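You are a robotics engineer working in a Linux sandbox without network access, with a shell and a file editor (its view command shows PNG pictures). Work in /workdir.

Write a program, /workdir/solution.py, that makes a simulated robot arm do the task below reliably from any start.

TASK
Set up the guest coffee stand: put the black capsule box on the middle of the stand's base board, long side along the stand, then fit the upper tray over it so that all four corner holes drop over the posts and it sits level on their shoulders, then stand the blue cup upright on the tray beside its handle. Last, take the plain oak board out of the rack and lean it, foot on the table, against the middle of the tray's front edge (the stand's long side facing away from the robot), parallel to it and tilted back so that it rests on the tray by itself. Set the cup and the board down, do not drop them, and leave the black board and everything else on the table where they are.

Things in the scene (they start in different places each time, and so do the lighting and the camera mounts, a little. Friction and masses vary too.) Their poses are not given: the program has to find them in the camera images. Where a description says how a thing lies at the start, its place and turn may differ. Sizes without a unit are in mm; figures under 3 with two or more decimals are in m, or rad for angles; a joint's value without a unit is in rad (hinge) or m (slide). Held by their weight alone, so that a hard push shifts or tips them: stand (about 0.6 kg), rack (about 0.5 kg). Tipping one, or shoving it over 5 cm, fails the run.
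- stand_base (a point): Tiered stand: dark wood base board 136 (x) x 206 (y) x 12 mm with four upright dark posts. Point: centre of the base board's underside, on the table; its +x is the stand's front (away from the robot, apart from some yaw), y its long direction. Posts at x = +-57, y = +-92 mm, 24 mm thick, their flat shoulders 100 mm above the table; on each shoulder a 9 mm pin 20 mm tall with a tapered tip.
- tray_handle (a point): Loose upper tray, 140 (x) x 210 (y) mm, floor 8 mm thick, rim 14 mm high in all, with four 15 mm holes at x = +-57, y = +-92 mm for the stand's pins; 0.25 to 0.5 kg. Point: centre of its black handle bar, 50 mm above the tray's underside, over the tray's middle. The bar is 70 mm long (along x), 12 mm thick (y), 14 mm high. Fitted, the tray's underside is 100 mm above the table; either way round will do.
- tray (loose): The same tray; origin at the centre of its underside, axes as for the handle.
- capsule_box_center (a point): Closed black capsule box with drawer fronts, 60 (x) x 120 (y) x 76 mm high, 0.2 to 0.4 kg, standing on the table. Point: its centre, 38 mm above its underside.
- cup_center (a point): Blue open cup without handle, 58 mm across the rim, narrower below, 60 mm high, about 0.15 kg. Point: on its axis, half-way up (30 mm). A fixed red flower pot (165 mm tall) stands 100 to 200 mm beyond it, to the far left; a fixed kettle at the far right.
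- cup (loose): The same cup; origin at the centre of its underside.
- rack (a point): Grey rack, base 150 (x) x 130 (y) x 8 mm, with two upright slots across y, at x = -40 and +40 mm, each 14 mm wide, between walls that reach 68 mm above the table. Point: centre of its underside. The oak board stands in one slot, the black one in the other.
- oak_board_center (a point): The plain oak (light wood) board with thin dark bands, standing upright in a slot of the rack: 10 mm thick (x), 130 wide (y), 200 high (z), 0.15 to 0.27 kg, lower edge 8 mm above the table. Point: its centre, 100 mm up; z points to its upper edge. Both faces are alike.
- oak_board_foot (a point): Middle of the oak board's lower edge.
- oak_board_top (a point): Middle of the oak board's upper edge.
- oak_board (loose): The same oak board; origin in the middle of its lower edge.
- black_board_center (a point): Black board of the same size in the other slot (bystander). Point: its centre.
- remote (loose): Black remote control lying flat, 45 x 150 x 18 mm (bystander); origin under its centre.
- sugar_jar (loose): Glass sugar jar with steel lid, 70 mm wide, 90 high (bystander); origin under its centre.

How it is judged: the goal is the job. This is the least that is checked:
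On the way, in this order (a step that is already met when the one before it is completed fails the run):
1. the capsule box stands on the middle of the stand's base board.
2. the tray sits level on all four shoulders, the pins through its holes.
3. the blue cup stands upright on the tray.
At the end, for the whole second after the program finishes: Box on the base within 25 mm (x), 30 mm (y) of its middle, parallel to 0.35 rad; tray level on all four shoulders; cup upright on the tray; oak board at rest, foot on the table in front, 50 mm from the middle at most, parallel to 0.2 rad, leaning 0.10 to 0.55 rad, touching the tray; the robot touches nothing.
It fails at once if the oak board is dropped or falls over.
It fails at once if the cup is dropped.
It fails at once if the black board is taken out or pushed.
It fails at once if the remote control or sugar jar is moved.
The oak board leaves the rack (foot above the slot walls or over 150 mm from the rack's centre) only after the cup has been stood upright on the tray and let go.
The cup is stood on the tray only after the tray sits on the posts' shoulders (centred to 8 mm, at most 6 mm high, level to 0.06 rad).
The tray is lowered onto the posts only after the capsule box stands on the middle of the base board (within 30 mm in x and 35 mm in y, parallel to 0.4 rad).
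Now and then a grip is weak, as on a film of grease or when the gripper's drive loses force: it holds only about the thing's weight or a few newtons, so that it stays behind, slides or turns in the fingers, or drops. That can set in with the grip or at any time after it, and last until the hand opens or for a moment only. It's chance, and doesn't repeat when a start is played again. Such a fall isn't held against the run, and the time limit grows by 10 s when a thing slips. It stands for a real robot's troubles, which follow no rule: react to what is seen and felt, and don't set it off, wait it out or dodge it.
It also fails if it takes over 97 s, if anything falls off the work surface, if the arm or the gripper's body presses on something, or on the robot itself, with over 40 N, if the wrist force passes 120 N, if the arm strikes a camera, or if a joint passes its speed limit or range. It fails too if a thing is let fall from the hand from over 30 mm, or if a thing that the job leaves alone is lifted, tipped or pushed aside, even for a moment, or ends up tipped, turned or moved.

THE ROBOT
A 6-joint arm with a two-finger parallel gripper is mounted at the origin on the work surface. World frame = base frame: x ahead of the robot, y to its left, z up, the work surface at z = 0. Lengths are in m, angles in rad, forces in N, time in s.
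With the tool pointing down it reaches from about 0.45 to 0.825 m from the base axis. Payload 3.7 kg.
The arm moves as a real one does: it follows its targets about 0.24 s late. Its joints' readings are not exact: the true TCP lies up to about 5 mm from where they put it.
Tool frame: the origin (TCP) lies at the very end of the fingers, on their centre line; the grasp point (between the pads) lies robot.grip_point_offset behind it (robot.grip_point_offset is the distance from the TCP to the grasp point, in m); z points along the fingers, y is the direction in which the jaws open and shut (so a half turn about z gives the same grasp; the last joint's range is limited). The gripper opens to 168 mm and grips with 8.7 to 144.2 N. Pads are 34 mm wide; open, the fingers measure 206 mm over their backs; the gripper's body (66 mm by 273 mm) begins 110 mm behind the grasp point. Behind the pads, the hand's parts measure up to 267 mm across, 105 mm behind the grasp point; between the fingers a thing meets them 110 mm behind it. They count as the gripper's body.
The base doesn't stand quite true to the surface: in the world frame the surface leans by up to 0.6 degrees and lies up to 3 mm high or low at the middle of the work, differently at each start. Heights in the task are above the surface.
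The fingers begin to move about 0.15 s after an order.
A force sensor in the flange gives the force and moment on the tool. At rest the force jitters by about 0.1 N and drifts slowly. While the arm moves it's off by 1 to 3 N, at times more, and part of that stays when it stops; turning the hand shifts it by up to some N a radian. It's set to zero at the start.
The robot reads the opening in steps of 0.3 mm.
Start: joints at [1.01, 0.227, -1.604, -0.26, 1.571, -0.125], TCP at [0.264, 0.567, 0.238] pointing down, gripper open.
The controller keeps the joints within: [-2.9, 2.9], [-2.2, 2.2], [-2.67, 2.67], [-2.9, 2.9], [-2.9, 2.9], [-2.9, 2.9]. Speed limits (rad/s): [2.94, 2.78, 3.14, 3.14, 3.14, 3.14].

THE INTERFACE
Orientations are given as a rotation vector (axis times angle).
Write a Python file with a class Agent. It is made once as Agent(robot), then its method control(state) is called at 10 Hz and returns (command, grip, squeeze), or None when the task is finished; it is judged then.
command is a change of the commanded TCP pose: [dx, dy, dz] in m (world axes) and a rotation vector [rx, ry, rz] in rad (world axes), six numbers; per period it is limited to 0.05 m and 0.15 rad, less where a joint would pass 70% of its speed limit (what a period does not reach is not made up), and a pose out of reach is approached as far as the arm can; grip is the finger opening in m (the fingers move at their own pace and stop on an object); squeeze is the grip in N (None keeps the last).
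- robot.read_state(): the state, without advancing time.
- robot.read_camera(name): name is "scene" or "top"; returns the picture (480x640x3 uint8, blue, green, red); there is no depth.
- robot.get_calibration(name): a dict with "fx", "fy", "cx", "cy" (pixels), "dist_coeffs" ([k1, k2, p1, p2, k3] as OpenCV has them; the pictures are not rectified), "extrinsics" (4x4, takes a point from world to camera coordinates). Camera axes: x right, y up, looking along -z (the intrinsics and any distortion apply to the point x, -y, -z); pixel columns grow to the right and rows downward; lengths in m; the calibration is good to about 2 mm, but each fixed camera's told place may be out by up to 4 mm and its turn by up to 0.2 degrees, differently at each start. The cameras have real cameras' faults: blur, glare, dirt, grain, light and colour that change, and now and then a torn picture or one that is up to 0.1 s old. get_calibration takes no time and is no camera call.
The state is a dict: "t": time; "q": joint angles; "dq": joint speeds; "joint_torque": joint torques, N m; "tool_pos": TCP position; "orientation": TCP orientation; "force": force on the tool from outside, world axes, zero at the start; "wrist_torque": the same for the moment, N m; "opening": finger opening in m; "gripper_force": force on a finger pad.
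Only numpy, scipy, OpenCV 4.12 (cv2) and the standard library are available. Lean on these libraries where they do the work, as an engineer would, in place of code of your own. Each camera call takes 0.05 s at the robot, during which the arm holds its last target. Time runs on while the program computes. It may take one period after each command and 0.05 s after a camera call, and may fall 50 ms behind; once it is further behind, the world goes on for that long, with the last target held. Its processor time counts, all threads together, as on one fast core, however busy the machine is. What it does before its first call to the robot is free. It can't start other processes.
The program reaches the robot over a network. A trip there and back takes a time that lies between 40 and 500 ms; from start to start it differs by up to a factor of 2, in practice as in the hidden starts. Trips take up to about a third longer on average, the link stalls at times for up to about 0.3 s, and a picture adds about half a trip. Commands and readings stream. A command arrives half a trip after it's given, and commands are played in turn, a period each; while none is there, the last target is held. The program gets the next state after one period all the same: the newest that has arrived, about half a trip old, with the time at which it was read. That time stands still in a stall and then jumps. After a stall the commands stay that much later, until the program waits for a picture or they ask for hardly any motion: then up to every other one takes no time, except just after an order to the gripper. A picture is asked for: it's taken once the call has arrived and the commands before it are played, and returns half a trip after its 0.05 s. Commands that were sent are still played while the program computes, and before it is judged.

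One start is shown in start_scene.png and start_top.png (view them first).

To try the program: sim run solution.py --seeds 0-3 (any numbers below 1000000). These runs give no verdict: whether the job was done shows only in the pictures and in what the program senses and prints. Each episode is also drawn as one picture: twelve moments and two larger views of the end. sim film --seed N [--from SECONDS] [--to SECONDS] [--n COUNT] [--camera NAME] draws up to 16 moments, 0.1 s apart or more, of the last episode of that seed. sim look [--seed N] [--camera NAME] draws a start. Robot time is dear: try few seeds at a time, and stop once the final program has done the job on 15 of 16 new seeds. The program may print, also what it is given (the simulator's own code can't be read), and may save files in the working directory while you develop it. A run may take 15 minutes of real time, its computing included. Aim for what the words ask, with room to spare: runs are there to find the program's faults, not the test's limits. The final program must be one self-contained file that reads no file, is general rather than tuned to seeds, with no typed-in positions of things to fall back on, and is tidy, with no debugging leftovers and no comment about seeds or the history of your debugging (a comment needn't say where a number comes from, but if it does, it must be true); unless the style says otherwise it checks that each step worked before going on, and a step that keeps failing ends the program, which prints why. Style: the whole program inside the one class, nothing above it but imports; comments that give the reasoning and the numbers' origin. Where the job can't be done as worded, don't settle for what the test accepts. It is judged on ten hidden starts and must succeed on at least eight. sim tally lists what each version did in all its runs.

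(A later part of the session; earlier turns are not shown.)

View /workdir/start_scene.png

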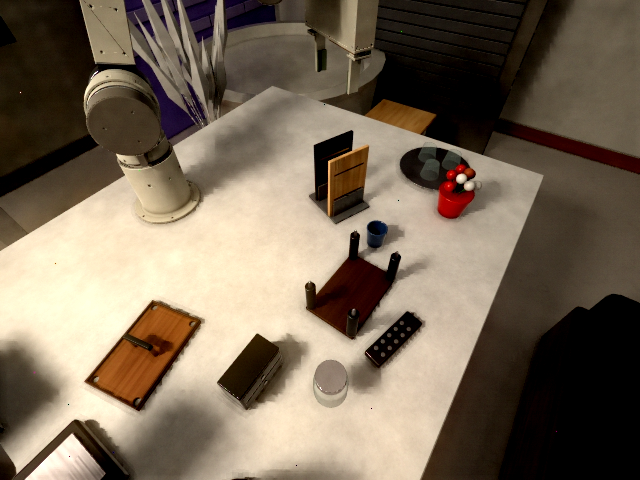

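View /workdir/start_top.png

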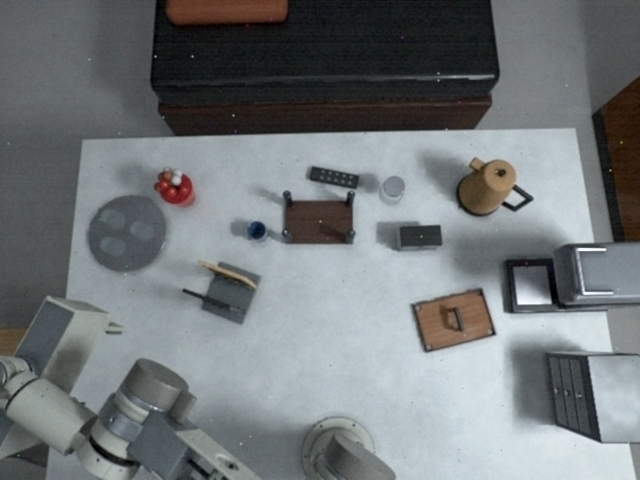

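```bash
cd /workdir && ls && diff solution.py v5.py; cat ver5.py
```

```bash
cd /workdir && sed -n 1,620p v5.py
```

```bash
cd /workdir && sed -n 620,1200p v5.py
```

```text
all.sh
data
dev.py
devtail.py
dims.py
gf.py
grab.py
inject.py
logs
mom.py
o.png
o0.png
o1.png
pics
pl.py
rim.py
scene.png
sh.py
solution.py
start_scene.png
start_top.png
top.png
tv.py
v.py
v1.py
v2.py
v3.py
v4.py
v5.py
ver.py
ver2.py
ver3.py
ver4.py
ver5.py
vis.py
z1.png
z2.png
407c407,409
<         to the share of the inside that has the thing's own tint in the top camera.
---
>         to the share of the inside that has the thing's own tint. Glare can wash out either
>         camera, so the better one counts for the tint; but in dim light the scene camera shows
>         everything dark as black, so there it says nothing about the box.
419c421
<             scores = 0
---
>             scores, tinted = 0, 0
425c427
<                 if camera == "top":
---
>                 if camera == "top" or name != "box":
429c431,433
<                     scores += ((tint > low) & (tint < high) & ((g < 0.75) | (name != "box"))).mean(1)
---
>                     right = (tint > low) & (tint < high) & ((g < 0.85) | (name != "box"))
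>                     tinted = np.maximum(tinted, right.mean(1))
>             scores += tinted
985,987c989,991
<         # In trial pictures a thing scored over 1.3 where it was; where it wasn't, the board
<         # scored up to 0.9 (the tray is wooden too) and the others up to 0.4.
<         return result.pose if result.score > (1.1 if name == "board" else 0.8) else None
---
>         # In trial pictures the box and the cup scored over 1.3 where they were and up to 0.7 where
>         # they weren't; the board over 1.55 and up to 1.4, as the tray behind it is wooden too.
>         return result.pose if result.score > (1.45 if name == "board" else 0.95) else None
998,999c1002,1005
<         results = [self.scan("board", [self.in_slot()], rack, 0.004, 0.04),
<                    self.scan("board", [self.leaning(a, 0, a) for a in np.arange(0.05, 0.7, 0.02)], stand, 0, 0.06)]
---
>         best = self.scan("board", [self.in_slot()], rack, 0.004, 0.04)
>         if best.score > 1.1:
>             return best.pose
>         results = [self.scan("board", [self.leaning(a, 0, a) for a in np.arange(0.05, 0.7, 0.02)], stand, 0, 0.06)]
1004c1010
<         return best.pose if best.score > 1.2 else None
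---
>         return best.pose if best.score > 1.45 else None
1019a1026
>         results = []
1023,1025c1030
<             best = self.scan(name, poses, stand, 0.036, 0.048 if name == "box" else 0.072)
<             if best.score > 1.25:
<                 return best.pose
---
>             results.append(self.scan(name, poses, stand, 0.036, 0.048 if name == "box" else 0.072))
1027,1035c1032,1043
<         best = self.find(name, self.area(self.last_hold, 0, 0.2))
<         if best.pose is None:
<             return None
<         results = [(best.pose, best.found)]
<         for yaws in np.split(lying, 2):
<             near = self.scan(name, self.toppled(name, best.pose, yaws), self.table, 0.028, 0.028)
<             results.append(self.fit(name, near.pose, (0, 0.01, 0.01, 0.1, 0, 0)))
<         scores = [self.scan(name, [pose], self.table, 0, 0).score + found for pose, found in results]
<         return results[np.argmax(scores)][0] if max(scores) > 1.5 else None
---
>         near = self.find(name, self.area(self.last_hold, 0, 0.2))
>         if near.pose is not None:
>             fits = [(near.pose, near.found)]
>             for yaws in np.split(lying, 2):
>                 rough = self.scan(name, self.toppled(name, near.pose, yaws), self.table, 0.028, 0.028)
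>                 fits.append(self.fit(name, rough.pose, (0, 0.01, 0.01, 0.1, 0, 0)))
>             rated = [(self.scan(name, [pose], self.table, 0, 0), found) for pose, found in fits]
>             result, found = max(rated, key=lambda pair: pair[0].score + pair[1])
>             if found > 0.35:
>                 results.append(result)
>         best = max(results, key=lambda result: result.score, default=None)
>         return best.pose if best and best.score > 1.25 else None
from sh import *
for k in sys.argv[1:]:
    d=pickle.load(open(f'logs/{k}.pk','rb')); S=d['shots']
    idx=[i for i in range(2,len(S)) if S[i]['cam']=='top' and not S[i]['held']]
    near=lambda n,r,t: n in t and np.hypot(*(t[n][:2,3]-t['stand'][:2,3]))<r
    out=k
    for name,r in(('box',.02),('cup',.08),('board',.13)):
        I=[i for i in idx if near(name,r,S[i]['things'])]
        if not I: continue
        i=I[0]; j=max([1]+[q for q in idx if q<i]); a,_=shot(d,i); b,_=shot(d,j)
        old=(S[j]['things'] if j>1 else None)
        if j==1:
            b.table,b.views,b.swell=a.table,a.views,a.swell; b.things=dict(a.things); truth=[l for l in d['log'] if l[4]=='box'][0][1][:3]
        else: truth=old[name][:3,3] if name in old else None
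        for x,tr,tag in((a,a.things[name][:3,3],'goal'),(b,truth,'start')):
            if tr is None: continue
            x.last_hold=np.r_[tr,0,0]
            try: p=x.locate(name); out+=' | %s %s %d%s'%(name,tag,np.hypot(*(p[:2,3]-tr[:2]))*1000,'' if p[2,2]>.5 else ' LYING')
            except x.Stop: out+=f' | {name} {tag} NONE'
    print(out)
```

```text
from collections import deque
from itertools import islice
from types import SimpleNamespace as Record

import cv2
import numpy as np
from scipy.optimize import least_squares
from scipy.spatial.transform import Rotation


class Agent:
    """Sets up the coffee stand: box, tray, cup, oak board.

    Things are found by fitting their outlines to both cameras' pictures, and set down by touch.
    The job is written as generators that yield one command per control period. After each step
    the result is looked at; after a slip the thing is found anew and the step is done again.
    """

    class Setback(Exception):
        """A step went wrong in a way that may be put right by doing it again."""

    class Stop(Exception):
        """The job can't go on."""

    CAMERAS = ("scene", "top")
    CELL = 0.004  # m; the search grid, a little coarser than a pixel (2 to 3 mm)
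    GRID_X = np.arange(0.10, 1.05, CELL)
    GRID_Y = np.arange(-0.75, 0.75, CELL)
    WIDE = 0.168  # m; the gripper's full opening
    BUMP = 8.0  # N; well above the 3 N by which the force is off while the arm moves
    YIELDING = 25.0  # N; squeezed so, a thing that lands early slides back well short of 120 N
    SEATED = (0.004, 0.004, 0.005, 0.03, 0.03, 0.02)  # m and rad; the tray's play on the pins
    TRIES = 5

    def __init__(self, robot):
        cv2.setNumThreads(1)  # all threads' time counts, so more of them gain nothing
        self.robot = robot
        self.tip = robot.grip_point_offset
        self.shapes = self.make_shapes()
        self.bulks = self.make_bulks()
        self.lenses = {camera: robot.get_calibration(camera) for camera in self.CAMERAS}
        self.views = {camera: lens["extrinsics"] for camera, lens in self.lenses.items()}
        self.swell = dict.fromkeys(self.CAMERAS, 0.0)  # pixels by which blur widens an outline
        self.table = np.eye(4)
        self.pictures, self.layers = {}, {}
        self.things = {}  # the pose of everything that is known and not in the hand
        self.state = None
        self.hand = None  # the commanded hand position
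        self.held = None
        self.last_hold = None  # the hand position at which a thing was last in the fingers
        self.forces = deque(maxlen=5)
        self.grip = self.opening = self.WIDE
        self.squeeze = 30.0
        self.steps = self.job()

    def control(self, state):
        self.state = state
        return next(self.steps, None)

    # ------------------------------------------------------------------ shapes and poses

    @staticmethod
    def block(sx, sy, z0, z1, x=0, y=0):
        """An upright block, given in mm and kept in m."""
        corners = [(x + i * sx / 2, y + j * sy / 2, z) for z in (z0, z1)
                   for i, j in ((1, 1), (-1, 1), (-1, -1), (1, -1))]
        return Record(points=np.array(corners) / 1000, round=False)

    @staticmethod
    def cone(d0, d1, z0, z1, x=0, y=0):
        """An upright cylinder or cone with the diameters d0 and d1, given in mm and kept in m."""
        turns = np.linspace(0, 2 * np.pi, 16, endpoint=False)
        rings = [(x + d / 2 * np.cos(a), y + d / 2 * np.sin(a), z)
                 for d, z in ((d0, z0), (d1, z1)) for a in turns]
        return Record(points=np.array(rings) / 1000, round=True)

    def make_shapes(self):
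        """What each thing looks like: convex parts, and the marks that tell it from others.

        Sizes are the task's; those it leaves out (the cup's foot, the slot walls, the pot and
        the kettle) were read off the camera pictures. `edged` counts the leading parts whose
        outline the coarse search uses, `period` is the turn after which the thing looks the
        same, `marks` are (cue, weight, points in mm), and `mix` weighs blue, green and red for
        the best contrast with the pale table.
        """
        block, cone = self.block, self.cone
        wood, grey, blue = (0.5, 0.4, 0.1), (0.25, 0.5, 0.25), (0.1, 0.4, 0.5)
        posts = [(x, y) for x in (-57, 57) for y in (-92, 92)]

        def mesh(xs, ys, zs):
            return [(x, y, z) for x in xs for y in ys for z in zs]

        def shape(parts, edged, period, mix, *marks):
            return Record(parts=parts, edged=edged, period=period, mix=np.float32(mix), marks=marks)

        floor = mesh((-45, 0, 45), (-70, -30, 30, 70), (12,))
        boards = [block(10, 130, 8, 208, x) for x in (40, -40)]
        walls = [block(22, 100, 8, 68, x) for x in (40, -40)]
        oak, black = (mesh((x,), (-45, 0, 45), (120, 180)) for x in (40, -40))
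        return {
            "stand": shape([block(136, 206, 0, 12)] + [cone(24, 24, 12, 100, *p) for p in posts],
                           1, np.pi, wood, ("dark", 0.5, floor), ("warm", 0.3, floor),
                           ("dark", 1.0, mesh((-57, 57), (-92, 92), (60, 90)))),
            "tray": shape([block(140, 210, 0, 14)], 1, np.pi, wood, ("warm", 1.0, floor)),
            "box": shape([block(60, 120, 0, 76)], 1, np.pi, grey,
                         ("dark", 1.0, mesh((-20, 20), (-50, 0, 50), (12, 60))),
                         ("warm", -0.5, mesh((0,), (-40, 0, 40), (60,))),
                         ("solid", -0.5, mesh((-50, 50), (-40, 40), (60,)) + mesh((0,), (-80, 80), (60,)))),
            "rack": shape([block(150, 130, 0, 8)] + boards + walls, 3, 2 * np.pi, wood,
                          ("dark", 0.4, mesh((-55, 0, 55), (-45, 45), (12,))),
                          ("dark", 0.5, black), ("warm", 0.7, oak), ("warm", -0.4, black),
                          ("solid", -0.7, mesh((-75, 0, 75), (-45, 45), (180,)))),
            "cup": shape([cone(44, 58, 0, 60)], 1, 0, blue,
                         ("blue", 1.0, mesh((-10, 10), (-10, 10), (30, 60)))),
            "emptied rack": shape([block(150, 130, 0, 8), boards[1]] + walls, 0, 0, wood),
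            "board": shape([block(10, 130, 0, 200)], 1, np.pi, wood),
            "remote": shape([block(45, 150, 0, 18)], 1, np.pi, grey,
                            ("dark", 0.5, mesh((-12, 12), (-60, -20, 20, 60), (12,)))),
            "pot": shape([cone(68, 100, 0, 80)], 1, 0, wood,
                         ("red", 1.5, mesh((-18, 18), (-18, 18), (30, 60)))),
            "kettle": shape([cone(140, 100, 0, 165)], 1, 0, wood,
                            ("warm", 1.5, mesh((-35, 0, 35), (-35, 0, 35), (40, 90, 140)))),
            "jar": shape([cone(68, 68, 86, 90)], 1, 0, grey,  # only its lid shows well
                         ("solid", -0.3, mesh((-20, 20), (-20, 20), (30, 90)))),
        }

    @staticmethod
    def pose(position, yaw=0.0, pitch=0.0):
        """A 4x4 pose: turned by yaw about z, then by pitch about its own y."""
        c, s, cp, sp = np.cos(yaw), np.sin(yaw), np.cos(pitch), np.sin(pitch)
        return np.array([[c * cp, -s, c * sp, position[0]], [s * cp, c, s * sp, position[1]],
                         [-sp, 0, cp, position[2]], [0, 0, 0, 1.0]])

    @staticmethod
    def nudge(six):
        """The pose of a shift and a rotation vector."""
        pose = np.eye(4)
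        pose[:3, :3], pose[:3, 3] = cv2.Rodrigues(np.array(six[3:], float))[0], six[:3]
        return pose

    @staticmethod
    def apply(pose, points):
        return np.asarray(points) @ pose[:3, :3].T + pose[:3, 3]

    @staticmethod
    def yaw_of(pose):
        return np.arctan2(-pose[0, 1], pose[1, 1])

    # ------------------------------------------------------------------ vision

    def project(self, camera, points, view=None):
        """Pixels of world points (own code: cv2.projectPoints spends its time on Jacobians)."""
        lens = self.lenses[camera]
        p = self.apply(self.views[camera] if view is None else view, points)
        x, y = p[..., 0] / -p[..., 2], p[..., 1] / p[..., 2]
        k1, k2, p1, p2, k3 = lens["dist_coeffs"]
        r2 = x * x + y * y
        gain = 1 + r2 * (k1 + r2 * (k2 + r2 * k3)) + 2 * (p1 * y + p2 * x)
        return np.stack([lens["fx"] * (x * gain + p2 * r2) + lens["cx"],
                         lens["fy"] * (y * gain + p1 * r2) + lens["cy"]], -1)

    def develop(self, camera, frames):
        """Keep a picture divided by the table's local colour, which takes out the lighting."""
        a, b, c = frames
        median = np.maximum(np.minimum(a, b), np.minimum(np.maximum(a, b), c))
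        picture = median.astype(np.float32) + 2
        small = cv2.resize(picture, (80, 60), interpolation=cv2.INTER_AREA)
        # Closing over 15 x 8 = 120 pixels wipes out every dark thing up to the tray's size.
        table = cv2.morphologyEx(cv2.medianBlur(small, 3), cv2.MORPH_CLOSE, np.ones((15, 15)))
        table = cv2.resize(cv2.GaussianBlur(table, (0, 0), 2), picture.shape[1::-1])
        self.pictures[camera] = picture / table
        self.layers = {}

    def layer(self, z):
        """Both pictures laid on the plane z above the table: colour cues and brightness slopes.

        On that plane a point of a thing at height z has the same offset from the thing's
        origin wherever the thing stands, so a search is a sum of shifted maps.
        """
        z = round(z, 3)
        if z not in self.layers:
            x, y = np.meshgrid(self.GRID_X, self.GRID_Y, indexing="ij")
            plane = np.stack([x, y, np.full_like(x, z)], -1)[::4, ::4]
            cues = dict.fromkeys(("dark", "warm", "blue", "red"), 0)
            cues.update(solid=1, slopes=[])
            # The scene camera's colours drown in dim light, so the top camera's count more.
            for camera, trust in zip(self.CAMERAS, (0.3, 0.7)):
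                pixels = self.project(camera, self.apply(self.table, plane)).astype(np.float32)
                pixels = cv2.warpAffine(pixels, np.eye(2, 3) * 4, x.shape[::-1],
                                        borderMode=cv2.BORDER_REPLICATE)
                flat = cv2.remap(self.pictures[camera], pixels, None, cv2.INTER_LINEAR,
                                 borderMode=cv2.BORDER_REPLICATE)
                b, g, r = cv2.split(cv2.GaussianBlur(flat, (0, 0), 0.9))
                light = (np.minimum(b, r) + g) / 2
                tint = (r - b) / (r + b + 0.1)
                dark = np.clip((0.85 - light) / 0.45, 0, 1)
                cues["dark"] += dark / 2
                cues["solid"] = np.minimum(cues["solid"], dark)
                cues["warm"] += trust * np.clip(tint / 0.25, 0, 1)
                cues["blue"] += trust * np.clip(-tint / 0.25, 0, 1)
                cues["red"] += trust * np.clip(((r - g) / (r + g + 0.1) - 0.25) / 0.25, 0, 1)
                cues["slopes"].append(np.gradient(np.sqrt(light)))
            self.layers[z] = cues
        return self.layers[z]

    def search(self, name, allowed, lift, count):
        """The best few (score, x, y, yaw) for a thing that stands `lift` above the table."""
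        shape = self.shapes[name]
        rows, cols = np.nonzero(allowed)
        pad = 32  # cells: the longest offset is the tray's half diagonal, 126 mm
        i0, i1 = max(rows.min(), pad), min(rows.max() + 1, allowed.shape[0] - pad)
        j0, j1 = max(cols.min(), pad), min(cols.max() + 1, allowed.shape[1] - pad)

        def shifted(image, offset):
            i, j = (round(v / self.CELL) for v in offset)
            return image[i0 + i:i1 + i, j0 + j:j1 + j]

        def edge_map(point_pair, normal, turn):
            # Of a side's lower and upper edge, one is on the outline: the table is beyond it.
            total = 0
            for k in range(len(self.CAMERAS)):
                slopes = [shifted(gx, turn @ p[:2]) * normal[0] + shifted(gy, turn @ p[:2]) * normal[1]
                          for p in point_pair for gx, gy in [self.layer(p[2] + lift)["slopes"][k]]]
                if name == "jar":  # its steel lid is now lighter, now darker than the table
                    slopes = [3 * np.abs(slope) for slope in slopes]
                total = total + np.clip(np.maximum(*slopes), 0, 0.08)
            return total / 0.16

        samples = []
        for part in shape.parts[:shape.edged]:
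            low, high = np.split(part.points, 2)
            if part.round:
                samples += [((a, b), a[:2] - low.mean(0)[:2]) for a, b in zip(low, high)]
                continue
            for k in range(4):
                side = low[k] - low[k - 1]
                steps = min(int(np.linalg.norm(side) / 0.025), 3)
                samples += [((low[k] - side * f, high[k] - side * f), np.array([side[1], -side[0]]))
                            for f in (np.arange(steps) + 0.5) / max(steps, 1)]
        yaws = np.arange(-np.pi / 2, shape.period - np.pi / 2, np.pi / 24) if shape.period else [0.0]
        scores = np.zeros((len(yaws), i1 - i0, j1 - j0), np.float32)
        for score, yaw in zip(scores, yaws):
            turn = self.pose((0, 0, 0), yaw)[:2, :2]
            for pair, normal in samples:
                score += edge_map(pair, np.float32(turn @ normal / np.linalg.norm(normal)), turn)
            score /= len(samples)
            for cue, weight, points in shape.marks:
                score += weight / len(points) * sum(shifted(self.layer(p[2] + lift)[cue], turn @ p[:2])
                                                    for p in np.array(points) / 1000)
        best = np.where(allowed[i0:i1, j0:j1], scores.max(0), 0)
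        found = []
        for _ in range(count):
            i, j = np.unravel_index(best.argmax(), best.shape)
            found.append((best[i, j], self.GRID_X[i0 + i], self.GRID_Y[j0 + j], yaws[scores[:, i, j].argmax()]))
            best[max(i - 6, 0):i + 7, max(j - 6, 0):j + 7] = 0
        return found

    def hulls(self, camera, parts, pose):
        """Each part's outline in a picture: its corners in pixels and in the thing's frame."""
        result = []
        for part in parts:
            pixels = self.project(camera, self.apply(pose, part.points))
            order = cv2.convexHull(pixels.astype(np.float32), returnPoints=False)[:, 0]
            result.append((pixels[order], part.points[order]))
        return result

    def edges(self, camera, name, pose, reach, others):
        """Match a thing's outline to the picture, looking `reach` pixels to either side.

        `others` are outlines of things before or behind it, where no table would be seen.
        """
        shape = self.shapes[name]
        hulls = self.hulls(camera, shape.parts, pose)
        points, normals = (np.vstack(a) for a in zip(*(self.along(*hull) for hull in hulls)))
        return self.match(camera, pose, points, normals, shape.mix, reach, hulls + others, name == "jar")

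    def lining(self, camera, pose, reach, others):
        """Match the inner edge of the tray's dark rim, which shows even before the dark stand."""
        eye = self.apply(np.linalg.inv(self.views[camera] @ pose), (0, 0, 0))
        points, normals = [], []
        for axis, half in enumerate((0.066, 0.101)):  # the rim measures 4 mm in the pictures
            for sign in (-1, 1):
                # The floor is cut off by the rim's top on a near side, by its foot on a far side.
< truncated lines 284-350 >
...CAMERAS}
        axes = np.eye(6)[np.nonzero(spread)] * spread
        change = np.zeros(len(axes))
        for reach in reaches:
            now = pose @ self.nudge(change @ axes)
            matches = [self.edges(camera, name, now, reach, others[camera]) for camera in self.CAMERAS]
            if name == "tray" and pose[2, 3] > 0.05:
                matches.append(self.lining("scene", now, reach, hand["scene"]))
            weights = np.concatenate([match.weights for match in matches])

            def gaps(v):
                moved = pose @ self.nudge(v @ axes)
                return np.concatenate([self.misfit(match, moved) for match in matches])

            # Over a few pixels the outline moves linearly with the pose, so one set of slopes serves
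            # all the rounds that weigh down stray edges. That keeps the many trial fits quick.
            start, gap = change, gaps(change)
            slopes = np.stack([(gaps(start + 0.01 * e) - gap) / 0.01 for e in np.eye(len(axes))], 1)
            for _ in range(6):
                rest = gap + slopes @ (change - start)
                w = weights / (1 + (rest / (0.3 * reach)) ** 2) ** 2
                change = np.linalg.solve(slopes.T * w @ slopes + np.eye(len(axes)),
                                         slopes.T * w @ (slopes @ start - gap))
        found = (weights * (np.abs(rest) < 1)).sum() / max(len(weights), 20)
        return pose @ self.nudge(change @ axes), found

    def area(self, centre, inner, outer):
        distance = np.hypot(self.GRID_X[:, None] - centre[0], self.GRID_Y - centre[1])
        return (distance >= inner) & (distance <= outer)

    def radius(self, name):
        """Half the narrowest width of a thing's footprint."""
        return np.ptp(self.shapes[name].parts[0].points[:, :2], axis=0).min() / 2

    def find(self, name, allowed, lift=0.0):
        """Search a thing within a mask; returns its pose, how well it matches and its score."""
        allowed = allowed.copy()
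        for other, pose in self.things.items():
            if other != name and lift == 0:
                allowed &= ~self.area(pose[:2, 3], 0, self.radius(name) + self.radius(other) - 0.01)
        results = []
        for score, x, y, yaw in self.search(name, allowed, lift, 5) if allowed.any() else ():
            pose, found = self.fit(name, self.table @ self.pose((x, y, lift), yaw),
                                   (0.01, 0.01, 0, 0, 0, 0.1 * bool(self.shapes[name].period)))
            results.append(Record(pose=pose, found=found, score=score + 1.5 * found))
        return max(results, key=lambda result: result.score, default=Record(pose=None, found=0, score=0))

    def cue(self, cue, pose, points):
        """The mean of a colour cue at some points (mm) of a thing."""
        points = self.apply(np.linalg.inv(self.table) @ pose, np.array(points) / 1000)
        cells = np.round((points[:, :2] - (self.GRID_X[0], self.GRID_Y[0])) / self.CELL).astype(int)
        return np.mean([self.layer(round(z, 2))[cue][i, j] for (i, j), z in zip(cells, points[:, 2])])

    def scan(self, name, poses, frame, reach_x, reach_y):
        """The best of some poses, each shifted along a frame's x and y, whatever is behind the thing.

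        The score, up to 2, adds the share of the outline with any change of colour across it
        to the share of the inside that has the thing's own tint. Glare can wash out either
        camera, so the better one counts for the tint; but in dim light the scene camera shows
        everything dark as black, so there it says nothing about the box.
        """
        low, high = {"box": (-0.2, 0.06), "cup": (-1, -0.06), "board": (0.05, 1)}[name]
        roots = {camera: np.sqrt(picture) for camera, picture in self.pictures.items()}
        xs, ys = (np.linspace(-r, r, 2 * round(r / 0.004) + 1) for r in (reach_x, reach_y))
        shifts = np.array([(x, y, 0) for x in xs for y in ys]) @ frame[:3, :3].T

        def sample(image, pixels):
            return cv2.remap(image, np.float32(pixels), None, cv2.INTER_LINEAR)

        best = Record(pose=None, score=0)
        for pose in poses:
            scores, tinted = 0, 0
            for camera in self.CAMERAS:
                points, normals = self.along(*self.hulls(camera, self.shapes[name].parts, pose)[0])
                pixels = self.project(camera, self.apply(pose, points) + shifts[:, None])
                step = sample(roots[camera], pixels + normals) - sample(roots[camera], pixels - normals)
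                scores += np.clip(np.linalg.norm(step, axis=2) / 0.2, 0, 1).mean(1) / 2
                if camera == "top" or name != "box":
                    inside = 0.7 * pixels + 0.3 * pixels.mean(1, keepdims=True)
                    b, g, r = cv2.split(sample(self.pictures[camera], inside))
                    tint = (r - b) / (r + b + 0.1)
                    right = (tint > low) & (tint < high) & ((g < 0.85) | (name != "box"))
                    tinted = np.maximum(tinted, right.mean(1))
            scores += tinted
            if scores.max() > best.score:
                best = Record(pose=self.pose(shifts[scores.argmax()]) @ pose, score=scores.max())
        return best

    def adjust(self, names):
        """Fit the table's plane, both cameras and the things together, so that the views agree."""
        told = [self.lenses[camera]["extrinsics"] for camera in self.CAMERAS]
        # Spreads are about half the task's bounds: table 3 mm, 0.6 degrees; cameras 4 mm, 0.2 degrees.
        spread = np.r_[0.002, 0.005, 0.005, ([0.002] * 3 + [0.0017] * 3 + [0.5]) * 2, [0.02, 0.02, 0.2] * len(names)]
        middle = self.pose((0.6, 0, 0))
        places = [np.linalg.inv(self.table) @ self.things[name] for name in names]

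        def unpack(v):
            v = v * spread
            table = middle @ self.nudge((0, 0, v[0], v[1], v[2], 0)) @ np.linalg.inv(middle)
            cameras = v[3:17].reshape(2, 7)
            views = {c: self.nudge(u[:6]) @ view for c, u, view in zip(self.CAMERAS, cameras, told)}
            poses = {name: table @ place @ self.pose((u[0], u[1], 0), u[2])
                     for name, place, u in zip(names, places, v[17:].reshape(-1, 3))}
            return table, views, dict(zip(self.CAMERAS, cameras[:, 6])), poses

        def gaps(v):
            _, views, swell, poses = unpack(v)
            # An edge is good to about a pixel once the likeness of neighbouring errors is allowed for.
            return np.concatenate([v] + [np.arctan(1.5 * self.misfit(m, poses[name], views[m.camera], swell[m.camera]))
                                         * m.weights for name, m in matches])

        v = np.zeros(len(spread))
        for reach in (3, 2):
            matches = [(name, self.edges(c, name, self.things[name], reach, self.outlines(c, name)))
                       for name in names for c in self.CAMERAS]
            v = least_squares(gaps, v, max_nfev=5, ftol=1e-3).x
            self.table, self.views, self.swell, poses = unpack(v)
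            self.things.update(poses)
        self.layers = {}

    def look(self):
        """Take the median of three pictures per camera, which removes grain and a torn picture."""
        for camera in self.CAMERAS:
            self.develop(camera, [self.robot.read_camera(camera) for _ in range(3)])

    def survey(self):
        """Find everything, the most distinct things first, as each rules out its own place."""
        self.things = {}
        self.look()
        in_reach = self.area((0, 0), 0.38, 0.95) & (self.GRID_X[:, None] > 0.25)
        for names in (("stand", "tray", "pot", "kettle", "rack"), ("cup", "remote", "box", "jar")):
            for name in names:
                result = self.find(name, in_reach)
                # Right matches show over a third of their outline; obstacles are taken as they come.
                if result.found < 0.2 and name not in ("pot", "kettle", "jar"):
                    raise self.Setback(f"the {name} can't be made out")
                self.things[name] = result.pose
            self.adjust([name for name in self.things if name not in ("pot", "kettle", "jar")])
        rack = self.things["rack"]
        warmth = [self.cue("warm", rack, [(x, y, z) for y in (-45, 0, 45) for z in (150, 190)]) for x in (40, -40)]
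        if warmth[0] < warmth[1]:
            rack = rack @ self.pose((0, 0, 0), np.pi)
        # From here on the oak board is a thing of its own.
        del self.things["rack"]
        self.things["emptied rack"] = rack
        self.things["board"] = self.in_slot()

    def in_slot(self):
        """The oak board's pose in its slot, taken with its +x ahead: both faces are alike."""
        rack = self.things["emptied rack"]
        return rack @ self.pose((0.04, 0, 0.008), np.pi * (rack[0, 0] < 0))

    # ------------------------------------------------------------------ clearance

    def make_bulks(self):
        """The room each thing takes up, where that is more than the outline it is found by."""
        block, cone = self.block, self.cone
        bulks = {name: list(shape.parts) for name, shape in self.shapes.items()}
        bulks["stand"] += [cone(9, 9, 100, 120, x, y) for x in (-57, 57) for y in (-92, 92)]
        bulks["tray"] += [block(70, 12, 14, 57)]
        bulks["jar"] = [cone(74, 74, 0, 90)]
        bulks["pot"] += [cone(120, 120, 80, 165)]  # the flowers
        bulks["kettle"] += [cone(200, 200, 90, 160), cone(100, 100, 160, 190)]  # spout; lid
        return bulks

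    @staticmethod
    def lattice(xs, ys, zs):
        """Points through a box, at most 17 mm apart; ranges in mm, points in m."""
        axes = [np.linspace(a, b, int((b - a) / 17) + 2) for a, b in (xs, ys, zs)]
        grid = np.stack(np.meshgrid(*axes, indexing="ij"), -1)
        skin = np.ones(grid.shape[:3], bool)
        skin[1:-1, 1:-1, 1:-1] = False
        return grid[skin] / 1000

    def hand_boxes(self, opening):
        """The hand as boxes (mm) about the grasp point: two fingers, then the body."""
        half, tip = opening * 500, self.tip * 1000
        return [((-17, 17), (half, half + 19), (-tip, 105)), ((-17, 17), (-half - 19, -half), (-tip, 105)),
                ((-33, 33), (-137, 137), (105, 170))]

    def hand_points(self, opening):
        return np.vstack([self.lattice(*box) for box in self.hand_boxes(opening)])

    def hand_outlines(self, camera):
        parts = [Record(points=np.array([(x, y, z) for x in xs for y in ys for z in zs]) / 1000)
                 for xs, ys, zs in self.hand_boxes(self.state["opening"])] + [self.cone(140, 140, 170, 450)]
        return self.hulls(camera, parts, self.hand_pose(self.hand))

    def thing_points(self, name):
        points = self.shapes[name].parts[0].points * 1000
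        return self.lattice(*zip(points.min(0), points.max(0)))

    def clearance(self, points, *but):
        """The least distance, up to 50 mm, from points to the known things; negative inside."""
        least = 0.05
        for name, pose in self.things.items():
            if name in but:
                continue
            local = self.apply(np.linalg.inv(pose), points[np.abs(points - pose[:3, 3]).max(1) < 0.26])
            for part in self.bulks[name] if len(local) else ():
                low, high = part.points.min(0), part.points.max(0)
                offset = local - (low + high) / 2
                beyond = np.abs(offset) - (high - low) / 2
                if part.round:
                    radius = np.interp(local[:, 2], (low[2], high[2]), part.points[[0, 16], 0] - (low[0] + high[0]) / 2)
                    beyond = np.c_[np.hypot(offset[:, 0], offset[:, 1]) - radius, beyond[:, 2]]
                distance = np.linalg.norm(np.maximum(beyond, 0), axis=1) + np.minimum(beyond.max(1), 0)
                least = min(least, distance.min())
        return least

    # ------------------------------------------------------------------ motion
    # A hand position is [x, y, z, yaw, pitch] of the grasp point. In its frame z runs up
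    # the fingers and the jaws shut along y, so the jaws always shut level.

    def hand_pose(self, hand):
        return self.pose(hand[:3], hand[3], hand[4])

    def hand_at(self, pose):
        """The hand position nearest to a pose, with the yaw counted from the arm's direction."""
        bearing = np.arctan2(pose[1, 3], pose[0, 3])
        yaw = bearing + (self.yaw_of(pose) - bearing + np.pi) % (2 * np.pi) - np.pi
        return np.r_[pose[:3, 3], yaw, np.arctan2(-pose[2, 0], pose[2, 2])]

    def tool_pose(self, hand):
        return self.hand_pose(hand) @ self.nudge((0, 0, -self.tip, np.pi, 0, 0))

    def measured(self):
        tool = self.nudge(np.r_[self.state["tool_pos"], self.state["orientation"]])
        return self.hand_at(tool @ np.linalg.inv(self.nudge((0, 0, -self.tip, np.pi, 0, 0))))

    def elbow(self, hand):
        """The elbow's angle for a hand position: 0 is stretched out, 2.67 is its limit.

        The link lengths were fitted to the arm's joint and TCP readings.
        """
        tool = self.tool_pose(hand)
        wrist = tool[:3, 3] - 0.3134 * tool[:3, 2]
        bearing = np.arctan2(wrist[1], wrist[0]) - np.arcsin(0.078 / max(np.hypot(*wrist[:2]), 0.078))
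        side = np.array([-np.sin(bearing), np.cos(bearing), 0])
        link = np.cross(tool[:3, 2], side)
        span = wrist - 0.2302 * link / np.linalg.norm(link) - 0.078 * side - (0, 0, 0.3096)
        return np.arccos(np.clip((span @ span - 0.3346 ** 2 - 0.3257 ** 2) / (2 * 0.3346 * 0.3257), -1, 1))

    def tick(self, hand=None):
        """One period: command a hand position, then check on what is carried."""
        command = np.zeros(6)
        if hand is not None:
            old, new = self.tool_pose(self.hand), self.tool_pose(hand)
            command = np.r_[new[:3, 3] - old[:3, 3], Rotation.from_matrix(new[:3, :3] @ old[:3, :3].T).as_rotvec()]
            self.hand = np.array(hand)
        yield command, self.grip, self.squeeze
        self.forces.append(self.state["force"])
        if not self.held:
            return
        name = self.held.name
        if self.state["opening"] < self.held.width - 0.008:
            self.held, self.grip, self.last_hold = None, self.opening, self.measured()
            raise self.Setback(f"the {name} slipped out of the fingers")
        # A sound grip reads within a few percent of the squeeze. With a weak one, a thing still
        # over its old place is best put back; further on, its goal is just as near.
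        if self.held.lifting and self.state["gripper_force"] < 0.85 * self.squeeze:
            raise self.Setback(f"the grip on the {name} is weak")

    def wait(self, seconds):
        for _ in range(round(seconds * 10)):
            yield from self.tick()

    @staticmethod
    def between(start, goal, shares):
        """Hand positions on the way; long ways curve round the base, to stay within reach."""
        shares = np.asarray(shares)[:, None]
```

```text
        shares = np.asarray(shares)[:, None]
        way = start + (goal - start) * shares
        (r0, a0), (r1, a1) = ((np.hypot(*p[:2]), np.arctan2(p[1], p[0])) for p in (start, goal))
        if abs(a1 - a0) > 0.15:
            r, a = r0 + (r1 - r0) * shares, a0 + (a1 - a0) * shares
            way[:, :2] = np.c_[r * np.cos(a), r * np.sin(a)]
        return way

    def way(self, goal, speed):
        """One hand position per period, on a half cosine, inside the controller's step limits."""
        distance = np.linalg.norm(goal[:3] - self.hand[:3])
        turn = np.linalg.norm(goal[3:] - self.hand[3:])
        if max(distance, turn) < 1e-5:
            return []
        shares = (1 - np.cos(np.linspace(0, np.pi, 9))) / 2
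        bend = 8 * np.abs(np.diff([self.elbow(hand) for hand in self.between(self.hand, goal, shares)])).max()
        push = 1.0 if self.held else 1.6  # m/s^2: gentle on what is carried
        # 1.2 rad/s for the hand and 1.7 rad/s for the elbow are 80% of what the controller allows.
        seconds = max(np.pi / 2 * distance / speed, np.pi * np.sqrt(distance / 2 / push),
                      np.pi / 2 * turn / 1.2, np.pi * np.sqrt(turn / 8), bend / 1.7)
        steps = int(np.ceil(seconds * 10))
        return self.between(self.hand, goal, (1 - np.cos(np.pi * np.arange(1, steps + 1) / steps)) / 2)

    def move(self, goal, speed=0.45):
        for hand in self.way(goal, speed):
            yield from self.tick(hand)

    def settle(self, limit=np.inf, rest=0.0):
        """Wait for the lagging arm; True if instead the upward force passed `rest` by `limit`."""
        for _ in range(3):
            still = 0
            while still < 8:
                before = self.state["t"]
                yield from self.tick()
                if (yield from self.touched(limit, rest)):
                    return True
                error = np.abs(self.hand - self.measured())
                if self.state["t"] > before and np.abs(self.state["dq"]).max() < 0.03:
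                    if error[:3].max() < 0.002 and error.max() < 0.006:
                        return False
                    still += 1
            # The controller doesn't make up for a part of the way that it left out.
            goal, self.hand = self.hand, self.measured()
            yield from self.move(goal, 0.1)
        raise self.Stop("the arm doesn't reach its target")

    def resting_force(self):
        """The sensor drifts as the hand turns, so each touch is measured from a fresh zero."""
        return np.median(self.forces, axis=0)[2]

    def halt(self):
        """Stop a descent: take back the way that the target has run ahead of the arm."""
        yield from self.tick(self.raised(self.hand, np.clip(self.measured()[2] - self.hand[2], 0, 0.045)))

    def touched(self, limit, rest):
        """True, and the descent is stopped, if something pushes the hand up."""
        if self.state["force"][2] - rest < limit:
            return False
        yield from self.halt()
        return True

    def lower(self, goal, speed):
        """Go down to a place that should be free; True if something was met on the way."""
        rest = self.resting_force()
        for hand in self.way(goal, speed):
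            yield from self.tick(hand)
            if (yield from self.touched(self.BUMP, rest)):
                return True
        return (yield from self.settle(self.BUMP, rest))

    def feel(self, stages):
        """Creep down through stages of (depth, speed, force limit); True at the first touch."""
        rest, top = self.resting_force(), self.hand[2]
        for depth, speed, limit in stages:
            while top - self.hand[2] < depth:
                yield from self.tick(self.raised(self.hand, -speed / 10))
                if (yield from self.touched(limit, rest)):
                    return True
        return (yield from self.settle(limit, rest))

    @staticmethod
    def raised(hand, rise):
        return hand + (0, 0, rise, 0, 0)

    def travel(self, goal, headroom):
        """Go to `headroom` or more above a goal: straight up, then across as low as is clear."""
        points = self.hand_points(max(self.grip, self.state["opening"]))
        if self.held:
            points = np.vstack([points, self.apply(self.held.pose, self.thing_points(self.held.name))])
        best = None
        for height in np.arange(goal[2] + headroom, 0.45, 0.02):
            start, end = self.raised(self.hand, max(height - self.hand[2], 0)), np.r_[goal[:2], height, goal[3:]]
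            while self.elbow(end) < 0.6 and end[2] > goal[2]:  # far out, the arm can't stay high
                end[2] -= 0.01
            way = self.between(start, end, np.linspace(0, 1, 20))
            room = self.clearance(np.vstack([self.apply(self.hand_pose(hand), points) for hand in way]))
            if not best or room > best[0]:
                best = room, start, end
            if room > 0.03:
                break
        room, start, end = best
        if room < 0.005:
            raise self.Stop("there is no clear way for the hand")
        yield from self.move(start)
        if self.held:
            self.held.lifting = False
        yield from self.move(end)

    def jaws(self, opening):
        """Open or shut the fingers and wait until they have arrived or stopped on something."""
        self.grip = opening
        readings = {}
        for k in range(30):
            if abs(self.state["opening"] - opening) < 0.002:
                return
            yield from self.tick()
            readings[self.state["t"]] = self.state["opening"]
            last = list(readings.values())[-2:]
            stopped = k > 4 and len(last) == 2 and np.ptp(last) < 0.0005
            if opening == 0 and stopped and self.state["gripper_force"] > 0:
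                return

    # ------------------------------------------------------------------ picking and placing

    def choose(self, name, options):
        """Pick the grasp with most room at both ends.

        An option is (grasp in the thing's frame, width, goal poses of the thing, cost in m of room).
        """
        best = None
        for grasp, width, goals, cost in sorted(options, key=lambda option: option[3]):
            opening = min(width + 0.028, self.WIDE)  # 14 mm a side covers the cameras' and the arm's errors
            points = self.hand_points(opening)

            def rate(pose):
                hand = self.hand_at(pose)
                twist = abs(hand[3] - np.arctan2(hand[1], hand[0]))
                inward = -pose[:2, 2] @ hand[:2] / np.hypot(*hand[:2])
                # The last joint (2.9) and the elbow keep inside their ranges, and the hand doesn't
                # lean far towards the base, which would bring the forearm down to the table.
                if twist > 2.3 or inward > 0.53 or not 0.6 < self.elbow(hand) < 2.62:
                    return -1
                swept = np.vstack([self.apply(self.hand_pose(self.raised(hand, rise)), points) for rise in (0, 0.04)])
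                return min(self.clearance(swept, name), 0.02) - 0.0005 * twist

            if best and 0.02 - cost < best.value:
                break
            start = self.things[name] @ grasp
            room = rate(start)
            if best and room - cost < best.value:
                continue
            for goal in goals:
                turn = abs(self.hand_at(goal @ grasp)[3] - self.hand_at(start)[3])
                value = min(room, rate(goal @ grasp)) - cost - 0.001 * turn
                if not best or value > best.value:
                    best = Record(value=value, grasp=grasp, width=width, opening=opening, goal=goal)
        if not best or best.value < -0.015:
            raise self.Stop(f"there is no room to take hold of the {name}")
        return best

    def pick(self, name, plan, squeeze):
        """Take hold of a thing, with a squeeze (N) of seven times its weight or more."""
        hand = self.hand_at(self.things[name] @ plan.grasp)
        self.grip = self.opening = plan.opening
        self.last_hold = hand
        yield from self.travel(hand, 0.05)
        yield from self.jaws(plan.opening)
        if (yield from self.lower(hand, 0.25)):
            raise self.Setback(f"the hand met something on its way down to the {name}")
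        self.squeeze = squeeze
        yield from self.jaws(0.0)
        width = self.state["opening"]
        if abs(width - plan.width) > 0.007:
            raise self.Setback(f"the fingers shut to {width * 1000:.0f} mm on the {name}")
        self.held = Record(name=name, width=width, taken=hand, lifting=True,
                           pose=np.linalg.inv(self.hand_pose(hand)) @ self.things.pop(name))

    def hand_for(self, pose):
        """The hand position that puts the carried thing in a pose."""
        return self.hand_at(pose @ np.linalg.inv(self.held.pose))

    def see_held(self, spread):
        """Measure the carried thing's pose in the hand. This takes in the arm's own error too."""
        self.look()
        hand = self.hand_pose(self.hand)
        pose, found = self.fit(self.held.name, hand @ self.held.pose, spread, (5, 3, 2))
        if found > 0.3:
            self.held.pose = np.linalg.inv(hand) @ pose

    def set_down(self, goal):
        """Lower the carried thing until it is felt to stand."""
        hand = self.hand_for(goal)
        self.squeeze = min(self.squeeze, self.YIELDING)
        # Heights are good to about 4 mm. The arm gives as little as 1 mm per 10 N and answers
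        # 0.5 s late, so the last of the way is made at 6 mm/s.
        stage = (0.018, 0.006, 2.5)
        if (yield from self.lower(self.raised(hand, 0.006), 0.18)):
            # It had slid down in the fingers, and the bump has pushed it some way back up.
            yield from self.move(self.raised(self.hand, 0.004))
            yield from self.settle()
            yield from self.wait(0.3)
            stage = (self.hand[2] - hand[2] + 0.012, 0.012, 2.5)
        if not (yield from self.feel([stage])):
            raise self.Setback(f"nothing was felt under the {self.held.name}")
        yield from self.wait(0.2)

    def release(self):
        held, self.held = self.held, None
        self.things[held.name] = self.hand_pose(self.hand) @ held.pose
        self.last_hold = self.hand
        yield from self.jaws(self.opening)

    # ------------------------------------------------------------------ the four steps

    def place_box(self):
        goals = [self.things["stand"] @ self.pose((0, 0, 0.012), yaw) for yaw in (0, np.pi)]
        # Across its width or, beside the kettle or the jar, along its length or with a tilted hand.
        # A deep grasp leaves a sliding box longer between the pads, so it is preferred.
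        options = [(self.pose((0, 0, z), yaw + flip, pitch), width, goals, cost + 0.02 * abs(pitch) + 0.2 * (z - 0.045))
                   for yaw, width, cost in ((np.pi / 2, 0.06, 0), (0, 0.12, 0.003))
                   for z in (0.045, 0.06) for pitch in (0, -0.3, 0.3) for flip in (0, np.pi)]
        plan = self.choose("box", options)
        yield from self.pick("box", plan, 30)
        yield from self.travel(self.hand_for(plan.goal), 0.05)
        yield from self.set_down(plan.goal)
        yield from self.release()

    def fit_tray(self):
        goals = [self.things["stand"] @ self.pose((0, 0, 0.1), yaw) for yaw in (0, np.pi)]
        plan = self.choose("tray", [(self.pose((0, 0, 0.047), yaw), 0.012, goals, 0) for yaw in (0, np.pi)])
        yield from self.pick("tray", plan, 45)
        yield from self.travel(self.hand_for(plan.goal), 0.05)
        # The holes leave 3 mm round the pins, less than the arm's error, so the tray is measured
        # just above them. After a miss, the places round about are tried.
        for dx, dy in ((0, 0), (0.003, -0.004), (-0.003, 0.004), (0.004, 0.003), (-0.004, -0.003)):
            yield from self.lower(self.raised(self.hand_for(plan.goal), 0.036), 0.15)
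            self.see_held((0.005, 0.005, 0.002, 0.005, 0.02, 0.02))
            seat = self.hand_for(plan.goal @ self.pose((dx, dy, 0)))
            yield from self.lower(self.raised(seat, 0.025), 0.05)
            # Slowly over the tips, with force enough for their taper to guide; quickly down
            # the pins; slowly onto the shoulders.
            felt = yield from self.feel([(0.011, 0.007, 10), (0.02, 0.02, 10), (0.033, 0.005, 6)])
            if felt and self.hand[2] - seat[2] < 0.008:
                yield from self.wait(0.2)
                yield from self.release()
                return
        raise self.Setback("the tray doesn't go over the pins")

    def place_cup(self):
        # Half-way between the handle and either short rim, a little back from the board's side.
        tray = self.things["stand"] @ self.pose((0, 0, 0.108))
        options = [(self.pose((0, 0, z), yaw, pitch), 0.056,
                    [tray @ self.pose((-0.005, 0.053, 0), turn - yaw) for turn in (np.pi / 2, -np.pi / 2)],
                    0.02 * abs(pitch) + 0.2 * (z - 0.036))
                   for z in (0.036, 0.048) for pitch in (0, -0.3, 0.3) for yaw in np.arange(-12, 12) * np.pi / 12]
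        plan = self.choose("cup", options)
        yield from self.pick("cup", plan, 20)
        yield from self.travel(self.hand_for(plan.goal), 0.04)
        yield from self.set_down(plan.goal)
        yield from self.release()

    def leaning(self, lean, side, tilt):
        """The board, tilted about the foot edge from which it reaches the tray's rim at `lean`.

        The rim's edge is 70 mm before the tray's middle and 114 mm above the table.
        """
        front = np.linalg.inv(self.things["stand"]) @ self.things["tray"][:, 3]
        foot = (front[0] + 0.07 + 0.114 * np.tan(lean), side, 0)
        return self.things["stand"] @ self.pose(foot, 0, -tilt) @ self.pose((0.005, 0, 0))

    def plan_lean(self):
        """The lean, the place along the tray and the room that this leaves before the foot.

        At 0.27 rad the foot needs a friction of only 0.23. A remote control close in front
        calls for less lean or a place a little aside, with like margins all round.
        """
        points = self.thing_points("board")
        choices = [(lean, side, self.clearance(self.apply(self.leaning(lean, side, lean), points),
                                               "stand", "tray", "box", "cup", "board"))
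                   for lean in np.arange(0.27, 0.125, -0.01) for side in (0, -0.015, 0.015, -0.03, 0.03)]
        return max(choices, key=lambda c: min(c[2], 0.114 * (c[0] - 0.1), 0.012) + 0.005 * c[0] - 0.04 * abs(c[1]))

    def tilt_to_rim(self, lean, side):
        """Tilt the board about its foot, held 2.5 mm off the table; returns the tilt reached."""
        def hand(tilt):
            return self.raised(self.hand_for(self.leaning(lean, side, tilt)), 0.0025)

        # The rim is expected within 0.08 rad, that is 9 mm.
        first = max(lean - 0.08, 0)
        for tilt in (0, first / 2, first):
            yield from self.move(hand(tilt), 0.08)
        yield from self.settle()
        axis = self.hand_pose(self.hand)[:3, 1]
        highest = -np.inf
        for tilt in np.arange(first, lean + 0.1, 0.007):
            yield from self.tick(hand(tilt))
            # The moment creeps up with the tilt, and drops by 0.3 N m or more at the rim.
            moment = self.state["wrist_torque"] @ axis
            highest = max(highest, moment)
            if moment < highest - 0.16:
                tilt += self.hand[4] - self.measured()[4]
                yield from self.tick(hand(tilt))
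                break
        return tilt

    def lean_board(self):
        lean, side, room = self.plan_lean()
        # Where the room is small the foot first comes down nearer to the stand.
        first = lean - max(0.011 - room, 0) / 0.114
        upright = self.leaning(first, side, 0)
        # Held by its narrow sides, the board isn't forced against the slot's walls, and the
        # fingers open clear of it and the tray. It hangs upright until its foot is down.
        plan = self.choose("board", [(self.pose((0, 0, z)), 0.13, [upright], 0.2 * (z - 0.155)) for z in (0.155, 0.18)])
        yield from self.pick("board", plan, 35)
        yield from self.move(self.raised(self.hand, 0.075), 0.15)  # gently out of the 60 mm slot
        self.held.lifting = False
        yield from self.travel(self.hand_for(upright), 0.05)
        yield from self.set_down(upright)
        self.held.pose = np.linalg.inv(self.hand_pose(self.hand)) @ upright
        self.squeeze = 55  # against pivoting between the pads when it meets the rim
        tilt = yield from self.tilt_to_rim(first, side)
        # Touching the table and the rim has told where the board truly is; now set the lean.
        self.held.pose = np.linalg.inv(self.hand_pose(self.raised(self.hand, -0.0025))) @ self.leaning(tilt, side, tilt)
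        final = self.hand_for(self.leaning(lean, side, lean - 0.005))
        yield from self.move(self.raised(final, 0.0025), 0.05)
        yield from self.lower(self.raised(final, 0.0003), 0.01)
        yield from self.release()

    # ------------------------------------------------------------------ checking and recovering

    def look_from(self, bearing):
        """Take the hand aside, to mid reach and above the boards (208 mm), and look."""
        yield from self.travel(np.array([0.58 * np.cos(bearing), 0.58 * np.sin(bearing), 0.26, bearing, 0]), 0)
        yield from self.wait(0.2)
        self.look()

    def let_go(self):
        """After a setback, put back what is still held and free the fingers."""
        try:
            lifting = self.held and self.held.lifting
            if lifting:
                self.held.lifting = False
            yield from self.halt()
            if self.held:
                yield from self.settle()
                if not lifting:
                    yield from self.travel(self.held.taken, 0.03)
                self.squeeze = min(self.squeeze, self.YIELDING)
                yield from self.lower(self.raised(self.held.taken, 0.001), 0.08)
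                yield from self.release()
        except self.Setback as why:
            self.report(why)
        if self.grip != self.opening:
            yield from self.jaws(self.opening)

    def confirm(self, name):
        """Look for a thing where it was just set down; returns its pose, or None."""
        pose, stand = self.things[name], self.things["stand"]
        if name == "tray":
            pose, found = self.fit(name, pose, self.SEATED)
            return pose if found > 0.4 else None
        if name == "board":
            side = (np.linalg.inv(stand) @ pose)[1, 3]
            result, wrong = (self.scan(name, [self.leaning(a, side, a) for a in leans], stand, 0, 0.008)
                             for leans in (np.arange(0.13, 0.47, 0.015), np.r_[0.03:0.1:0.02, 0.5:0.7:0.02]))
            if wrong.score > result.score + 0.15:  # only clear evidence outweighs what was felt
                result = wrong
        else:
            result = self.scan(name, [pose], stand, 0.008, 0.008)
        # In trial pictures the box and the cup scored over 1.3 where they were and up to 0.7 where
        # they weren't; the board over 1.55 and up to 1.4, as the tray behind it is wooden too.
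        return result.pose if result.score > (1.45 if name == "board" else 0.95) else None

    def toppled(self, name, place, yaws):
        """Poses of the box or the cup on its side, with its middle over a place."""
        # The cup's axis then slopes by its taper, 7 mm in 60.
        height, pitch, middle = {"box": (0.03, np.pi / 2, 0.038), "cup": (0.0253, np.pi / 2 - 0.116, 0.03)}[name]
        return [place @ self.pose((0, 0, height), yaw, pitch) @ self.pose((0, 0, -middle)) for yaw in yaws]

    def locate_board(self):
        """The board in its slot, leaning on the tray, or standing under where it was held."""
        rack, stand = self.things["emptied rack"], self.things["stand"]
        best = self.scan("board", [self.in_slot()], rack, 0.004, 0.04)
        if best.score > 1.1:
            return best.pose
        results = [self.scan("board", [self.leaning(a, 0, a) for a in np.arange(0.05, 0.7, 0.02)], stand, 0, 0.06)]
        under = self.table @ self.pose((*self.last_hold[:2], 0), self.last_hold[3])
        if self.clearance(self.apply(under, self.thing_points("board"))) > 0:
            results.append(self.scan("board", [under], under, 0.012, 0.012))
        best = max(results, key=lambda result: result.score)
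        return best.pose if best.score > 1.45 else None

    def locate_tray(self):
        pose, found = self.fit("tray", self.things["stand"] @ self.pose((0, 0, 0.1)), self.SEATED)
        if found > 0.7:
            return pose
        # On the table, or on top of the pins.
        best = max((self.find("tray", self.area(self.last_hold, 0, 0.2), lift) for lift in (0, 0.12)),
                   key=lambda result: result.score)
        return best.pose if best.score > 1.8 else None

    def locate_small(self, name):
        """The box or the cup, upright or on its side, on the stand or on the table."""
        stand = self.things["stand"]
        turns = np.arange(-16, 16) * np.pi / 32
        lift, upright, lying = (0.012, turns, turns) if name == "box" else (0.108, [0], 2 * turns)
        results = []
        if np.hypot(*(self.last_hold[:2] - stand[:2, 3])) < 0.2:
            place = stand @ self.pose((0, 0, lift))
            poses = [place @ self.pose((0, 0, 0), yaw) for yaw in upright] + self.toppled(name, place, lying)
            results.append(self.scan(name, poses, stand, 0.036, 0.048 if name == "box" else 0.072))
        # Even for a toppled thing, the best match of an upright one lies close by.
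        near = self.find(name, self.area(self.last_hold, 0, 0.2))
        if near.pose is not None:
            fits = [(near.pose, near.found)]
            for yaws in np.split(lying, 2):
                rough = self.scan(name, self.toppled(name, near.pose, yaws), self.table, 0.028, 0.028)
                fits.append(self.fit(name, rough.pose, (0, 0.01, 0.01, 0.1, 0, 0)))
            rated = [(self.scan(name, [pose], self.table, 0, 0), found) for pose, found in fits]
            result, found = max(rated, key=lambda pair: pair[0].score + pair[1])
            if found > 0.35:
                results.append(result)
        best = max(results, key=lambda result: result.score, default=None)
        return best.pose if best and best.score > 1.25 else None

    def locate(self, name):
        """Find a thing anew. The limits lie between right and wrong matches in trial pictures."""
        self.things.pop(name, None)
        if name == "board":
            pose = self.locate_board()
        elif name == "tray":
            pose = self.locate_tray()
        else:
            pose = self.locate_small(name)
        if pose is None:
            raise self.Stop(f"the {name} isn't found in any pose from which it could be picked up")
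        # The box's top looks like its underside, but it will have toppled away from where it fell.
        if name == "box" and pose[2, 2] < 0.5:
            if (self.apply(pose, (0, 0, 0.038)) - self.last_hold[:3]) @ pose[:3, 2] < 0:
                pose = pose @ self.nudge((0, 0, 0.076, np.pi, 0, 0))
        return pose

    def stand_up(self, name):
        """Turn the toppled box or cup upright, on the nearest free spot of the table.

        It is set on its lower edge, 0.3 rad from upright (both balance at about 0.67), and
        settles from there. That way the hand tilts by only about 0.6 rad at either end.
        """
        edge, middle, width, radius = {"box": (0.03, 0.038, 0.12, 67), "cup": (0.022, 0.032, 0.054, 40)}[name]
        x, y, _ = self.apply(self.things[name], (0, 0, middle))
        room = self.lattice((-radius, radius), (-radius, radius), (0, 80))
        steps = np.arange(-4, 5) * 0.04
        # Spots towards the table's middle count as nearer: there are machines at its end.
        spots = sorted(((x + dx, y + dy, 0) for dx in steps for dy in steps if 0.5 < np.hypot(x + dx, y + dy) < 0.72),
                       key=lambda spot: np.hypot(spot[0] - x, spot[1] - y) + 0.6 * abs(spot[1]))
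        free = (spot for spot in spots if self.clearance(room + spot, name) > 0.015)
        goals = [self.table @ self.pose(spot, yaw) @ self.pose((edge, 0, 0), 0, 0.3) @ self.pose((-edge, 0, 0))
                 for spot in islice(free, 2) for yaw in np.arange(8) * np.pi / 4]
        plan = self.choose(name, [(self.pose((0, 0, middle), 0, pitch) @ self.pose((0, 0, 0), flip), width, goals, 0)
                                  for pitch in (-0.85, -0.95, -1.05) for flip in (0, np.pi)])
        yield from self.pick(name, plan, 40)
        yield from self.travel(self.hand_for(plan.goal), 0.05)
        yield from self.set_down(plan.goal)
        yield from self.release()

    def in_place(self, name):
        """Whether a thing is where it belongs, with room to spare against the task's limits."""
        pose = np.linalg.inv(self.things["stand"]) @ self.things[name]
        x, y, z = np.abs(pose[:3, 3])
        turn, tilt = abs(np.sin(self.yaw_of(pose))), np.arccos(min(pose[2, 2], 1))
        return {"box": x < 0.015 and y < 0.02 and turn < 0.2 and tilt < 0.1,
                "tray": max(x, y, abs(z - 0.1)) < 0.007 and tilt < 0.05,
                "cup": z > 0.1 and x < 0.04 and 0.03 < y < 0.075 and tilt < 0.1,
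                "board": x < 0.15 and y < 0.042 and turn < 0.15 and 0.12 < tilt < 0.47}[name]

    def follow_stand(self):
        """Measure the bare stand again, in case it was nudged; 1.5 mm is within the noise."""
        pose, found = self.fit("stand", self.things["stand"], (0.01, 0.01, 0, 0, 0, 0.1), (6, 3, 2))
        if found > 0.5 and np.abs(self.apply(pose - self.things["stand"], [(0, 0.1, 0), (0, -0.1, 0)])).max() > 0.0015:
            self.things["stand"] = pose

    def accomplish(self, name, step, bearing):
        """Do a step until it is seen to have worked. `bearing` is where the hand goes next."""
        for _ in range(self.TRIES):
            try:
                if self.things[name][2, 2] < 0.5:
                    yield from self.stand_up(name)
                    raise self.Setback(f"the {name} had toppled and was stood up again")
                yield from step()
                yield from self.look_from(bearing)
                pose = self.confirm(name)
            except self.Setback as why:
                self.report(why)
                yield from self.let_go()
                # To the left of a thing, the arm hides it from neither camera.
                yield from self.look_from(min(np.arctan2(self.last_hold[1], self.last_hold[0]) + 0.65, 1.2))
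                pose = None
            self.things[name] = self.locate(name) if pose is None else pose
            if self.things["tray"][2, 3] < 0.05:
                self.follow_stand()
            if self.in_place(name):
                self.report(f"the {name} is in place")
                return
        raise self.Stop(f"the {name} is not in place after {self.TRIES} tries")

    def report(self, text):
        print(f"{self.state['t']:.0f} s: {text}")

    def job(self):
        self.hand = self.measured()
        try:
            for _ in range(self.TRIES):
                try:
                    self.survey()
                    break
                except self.Setback as why:
                    self.report(why)
            else:
                raise self.Stop("the things can't all be found")
            # Each check is made with the arm turned clear of the stand, towards its next task.
            yield from self.accomplish("box", self.place_box, -0.6)
            yield from self.accomplish("tray", self.fit_tray, 0.7)
            yield from self.accomplish("cup", self.place_cup, 0.75)
            yield from self.accomplish("board", self.lean_board, 0.75)
            lean = np.arccos((np.linalg.inv(self.table) @ self.things["board"])[2, 2])
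            self.report(f"the stand is set up; the board is seen to lean {lean:.2f} rad")
        except self.Stop as why:
            self.report(f"stopped: {why}")
```

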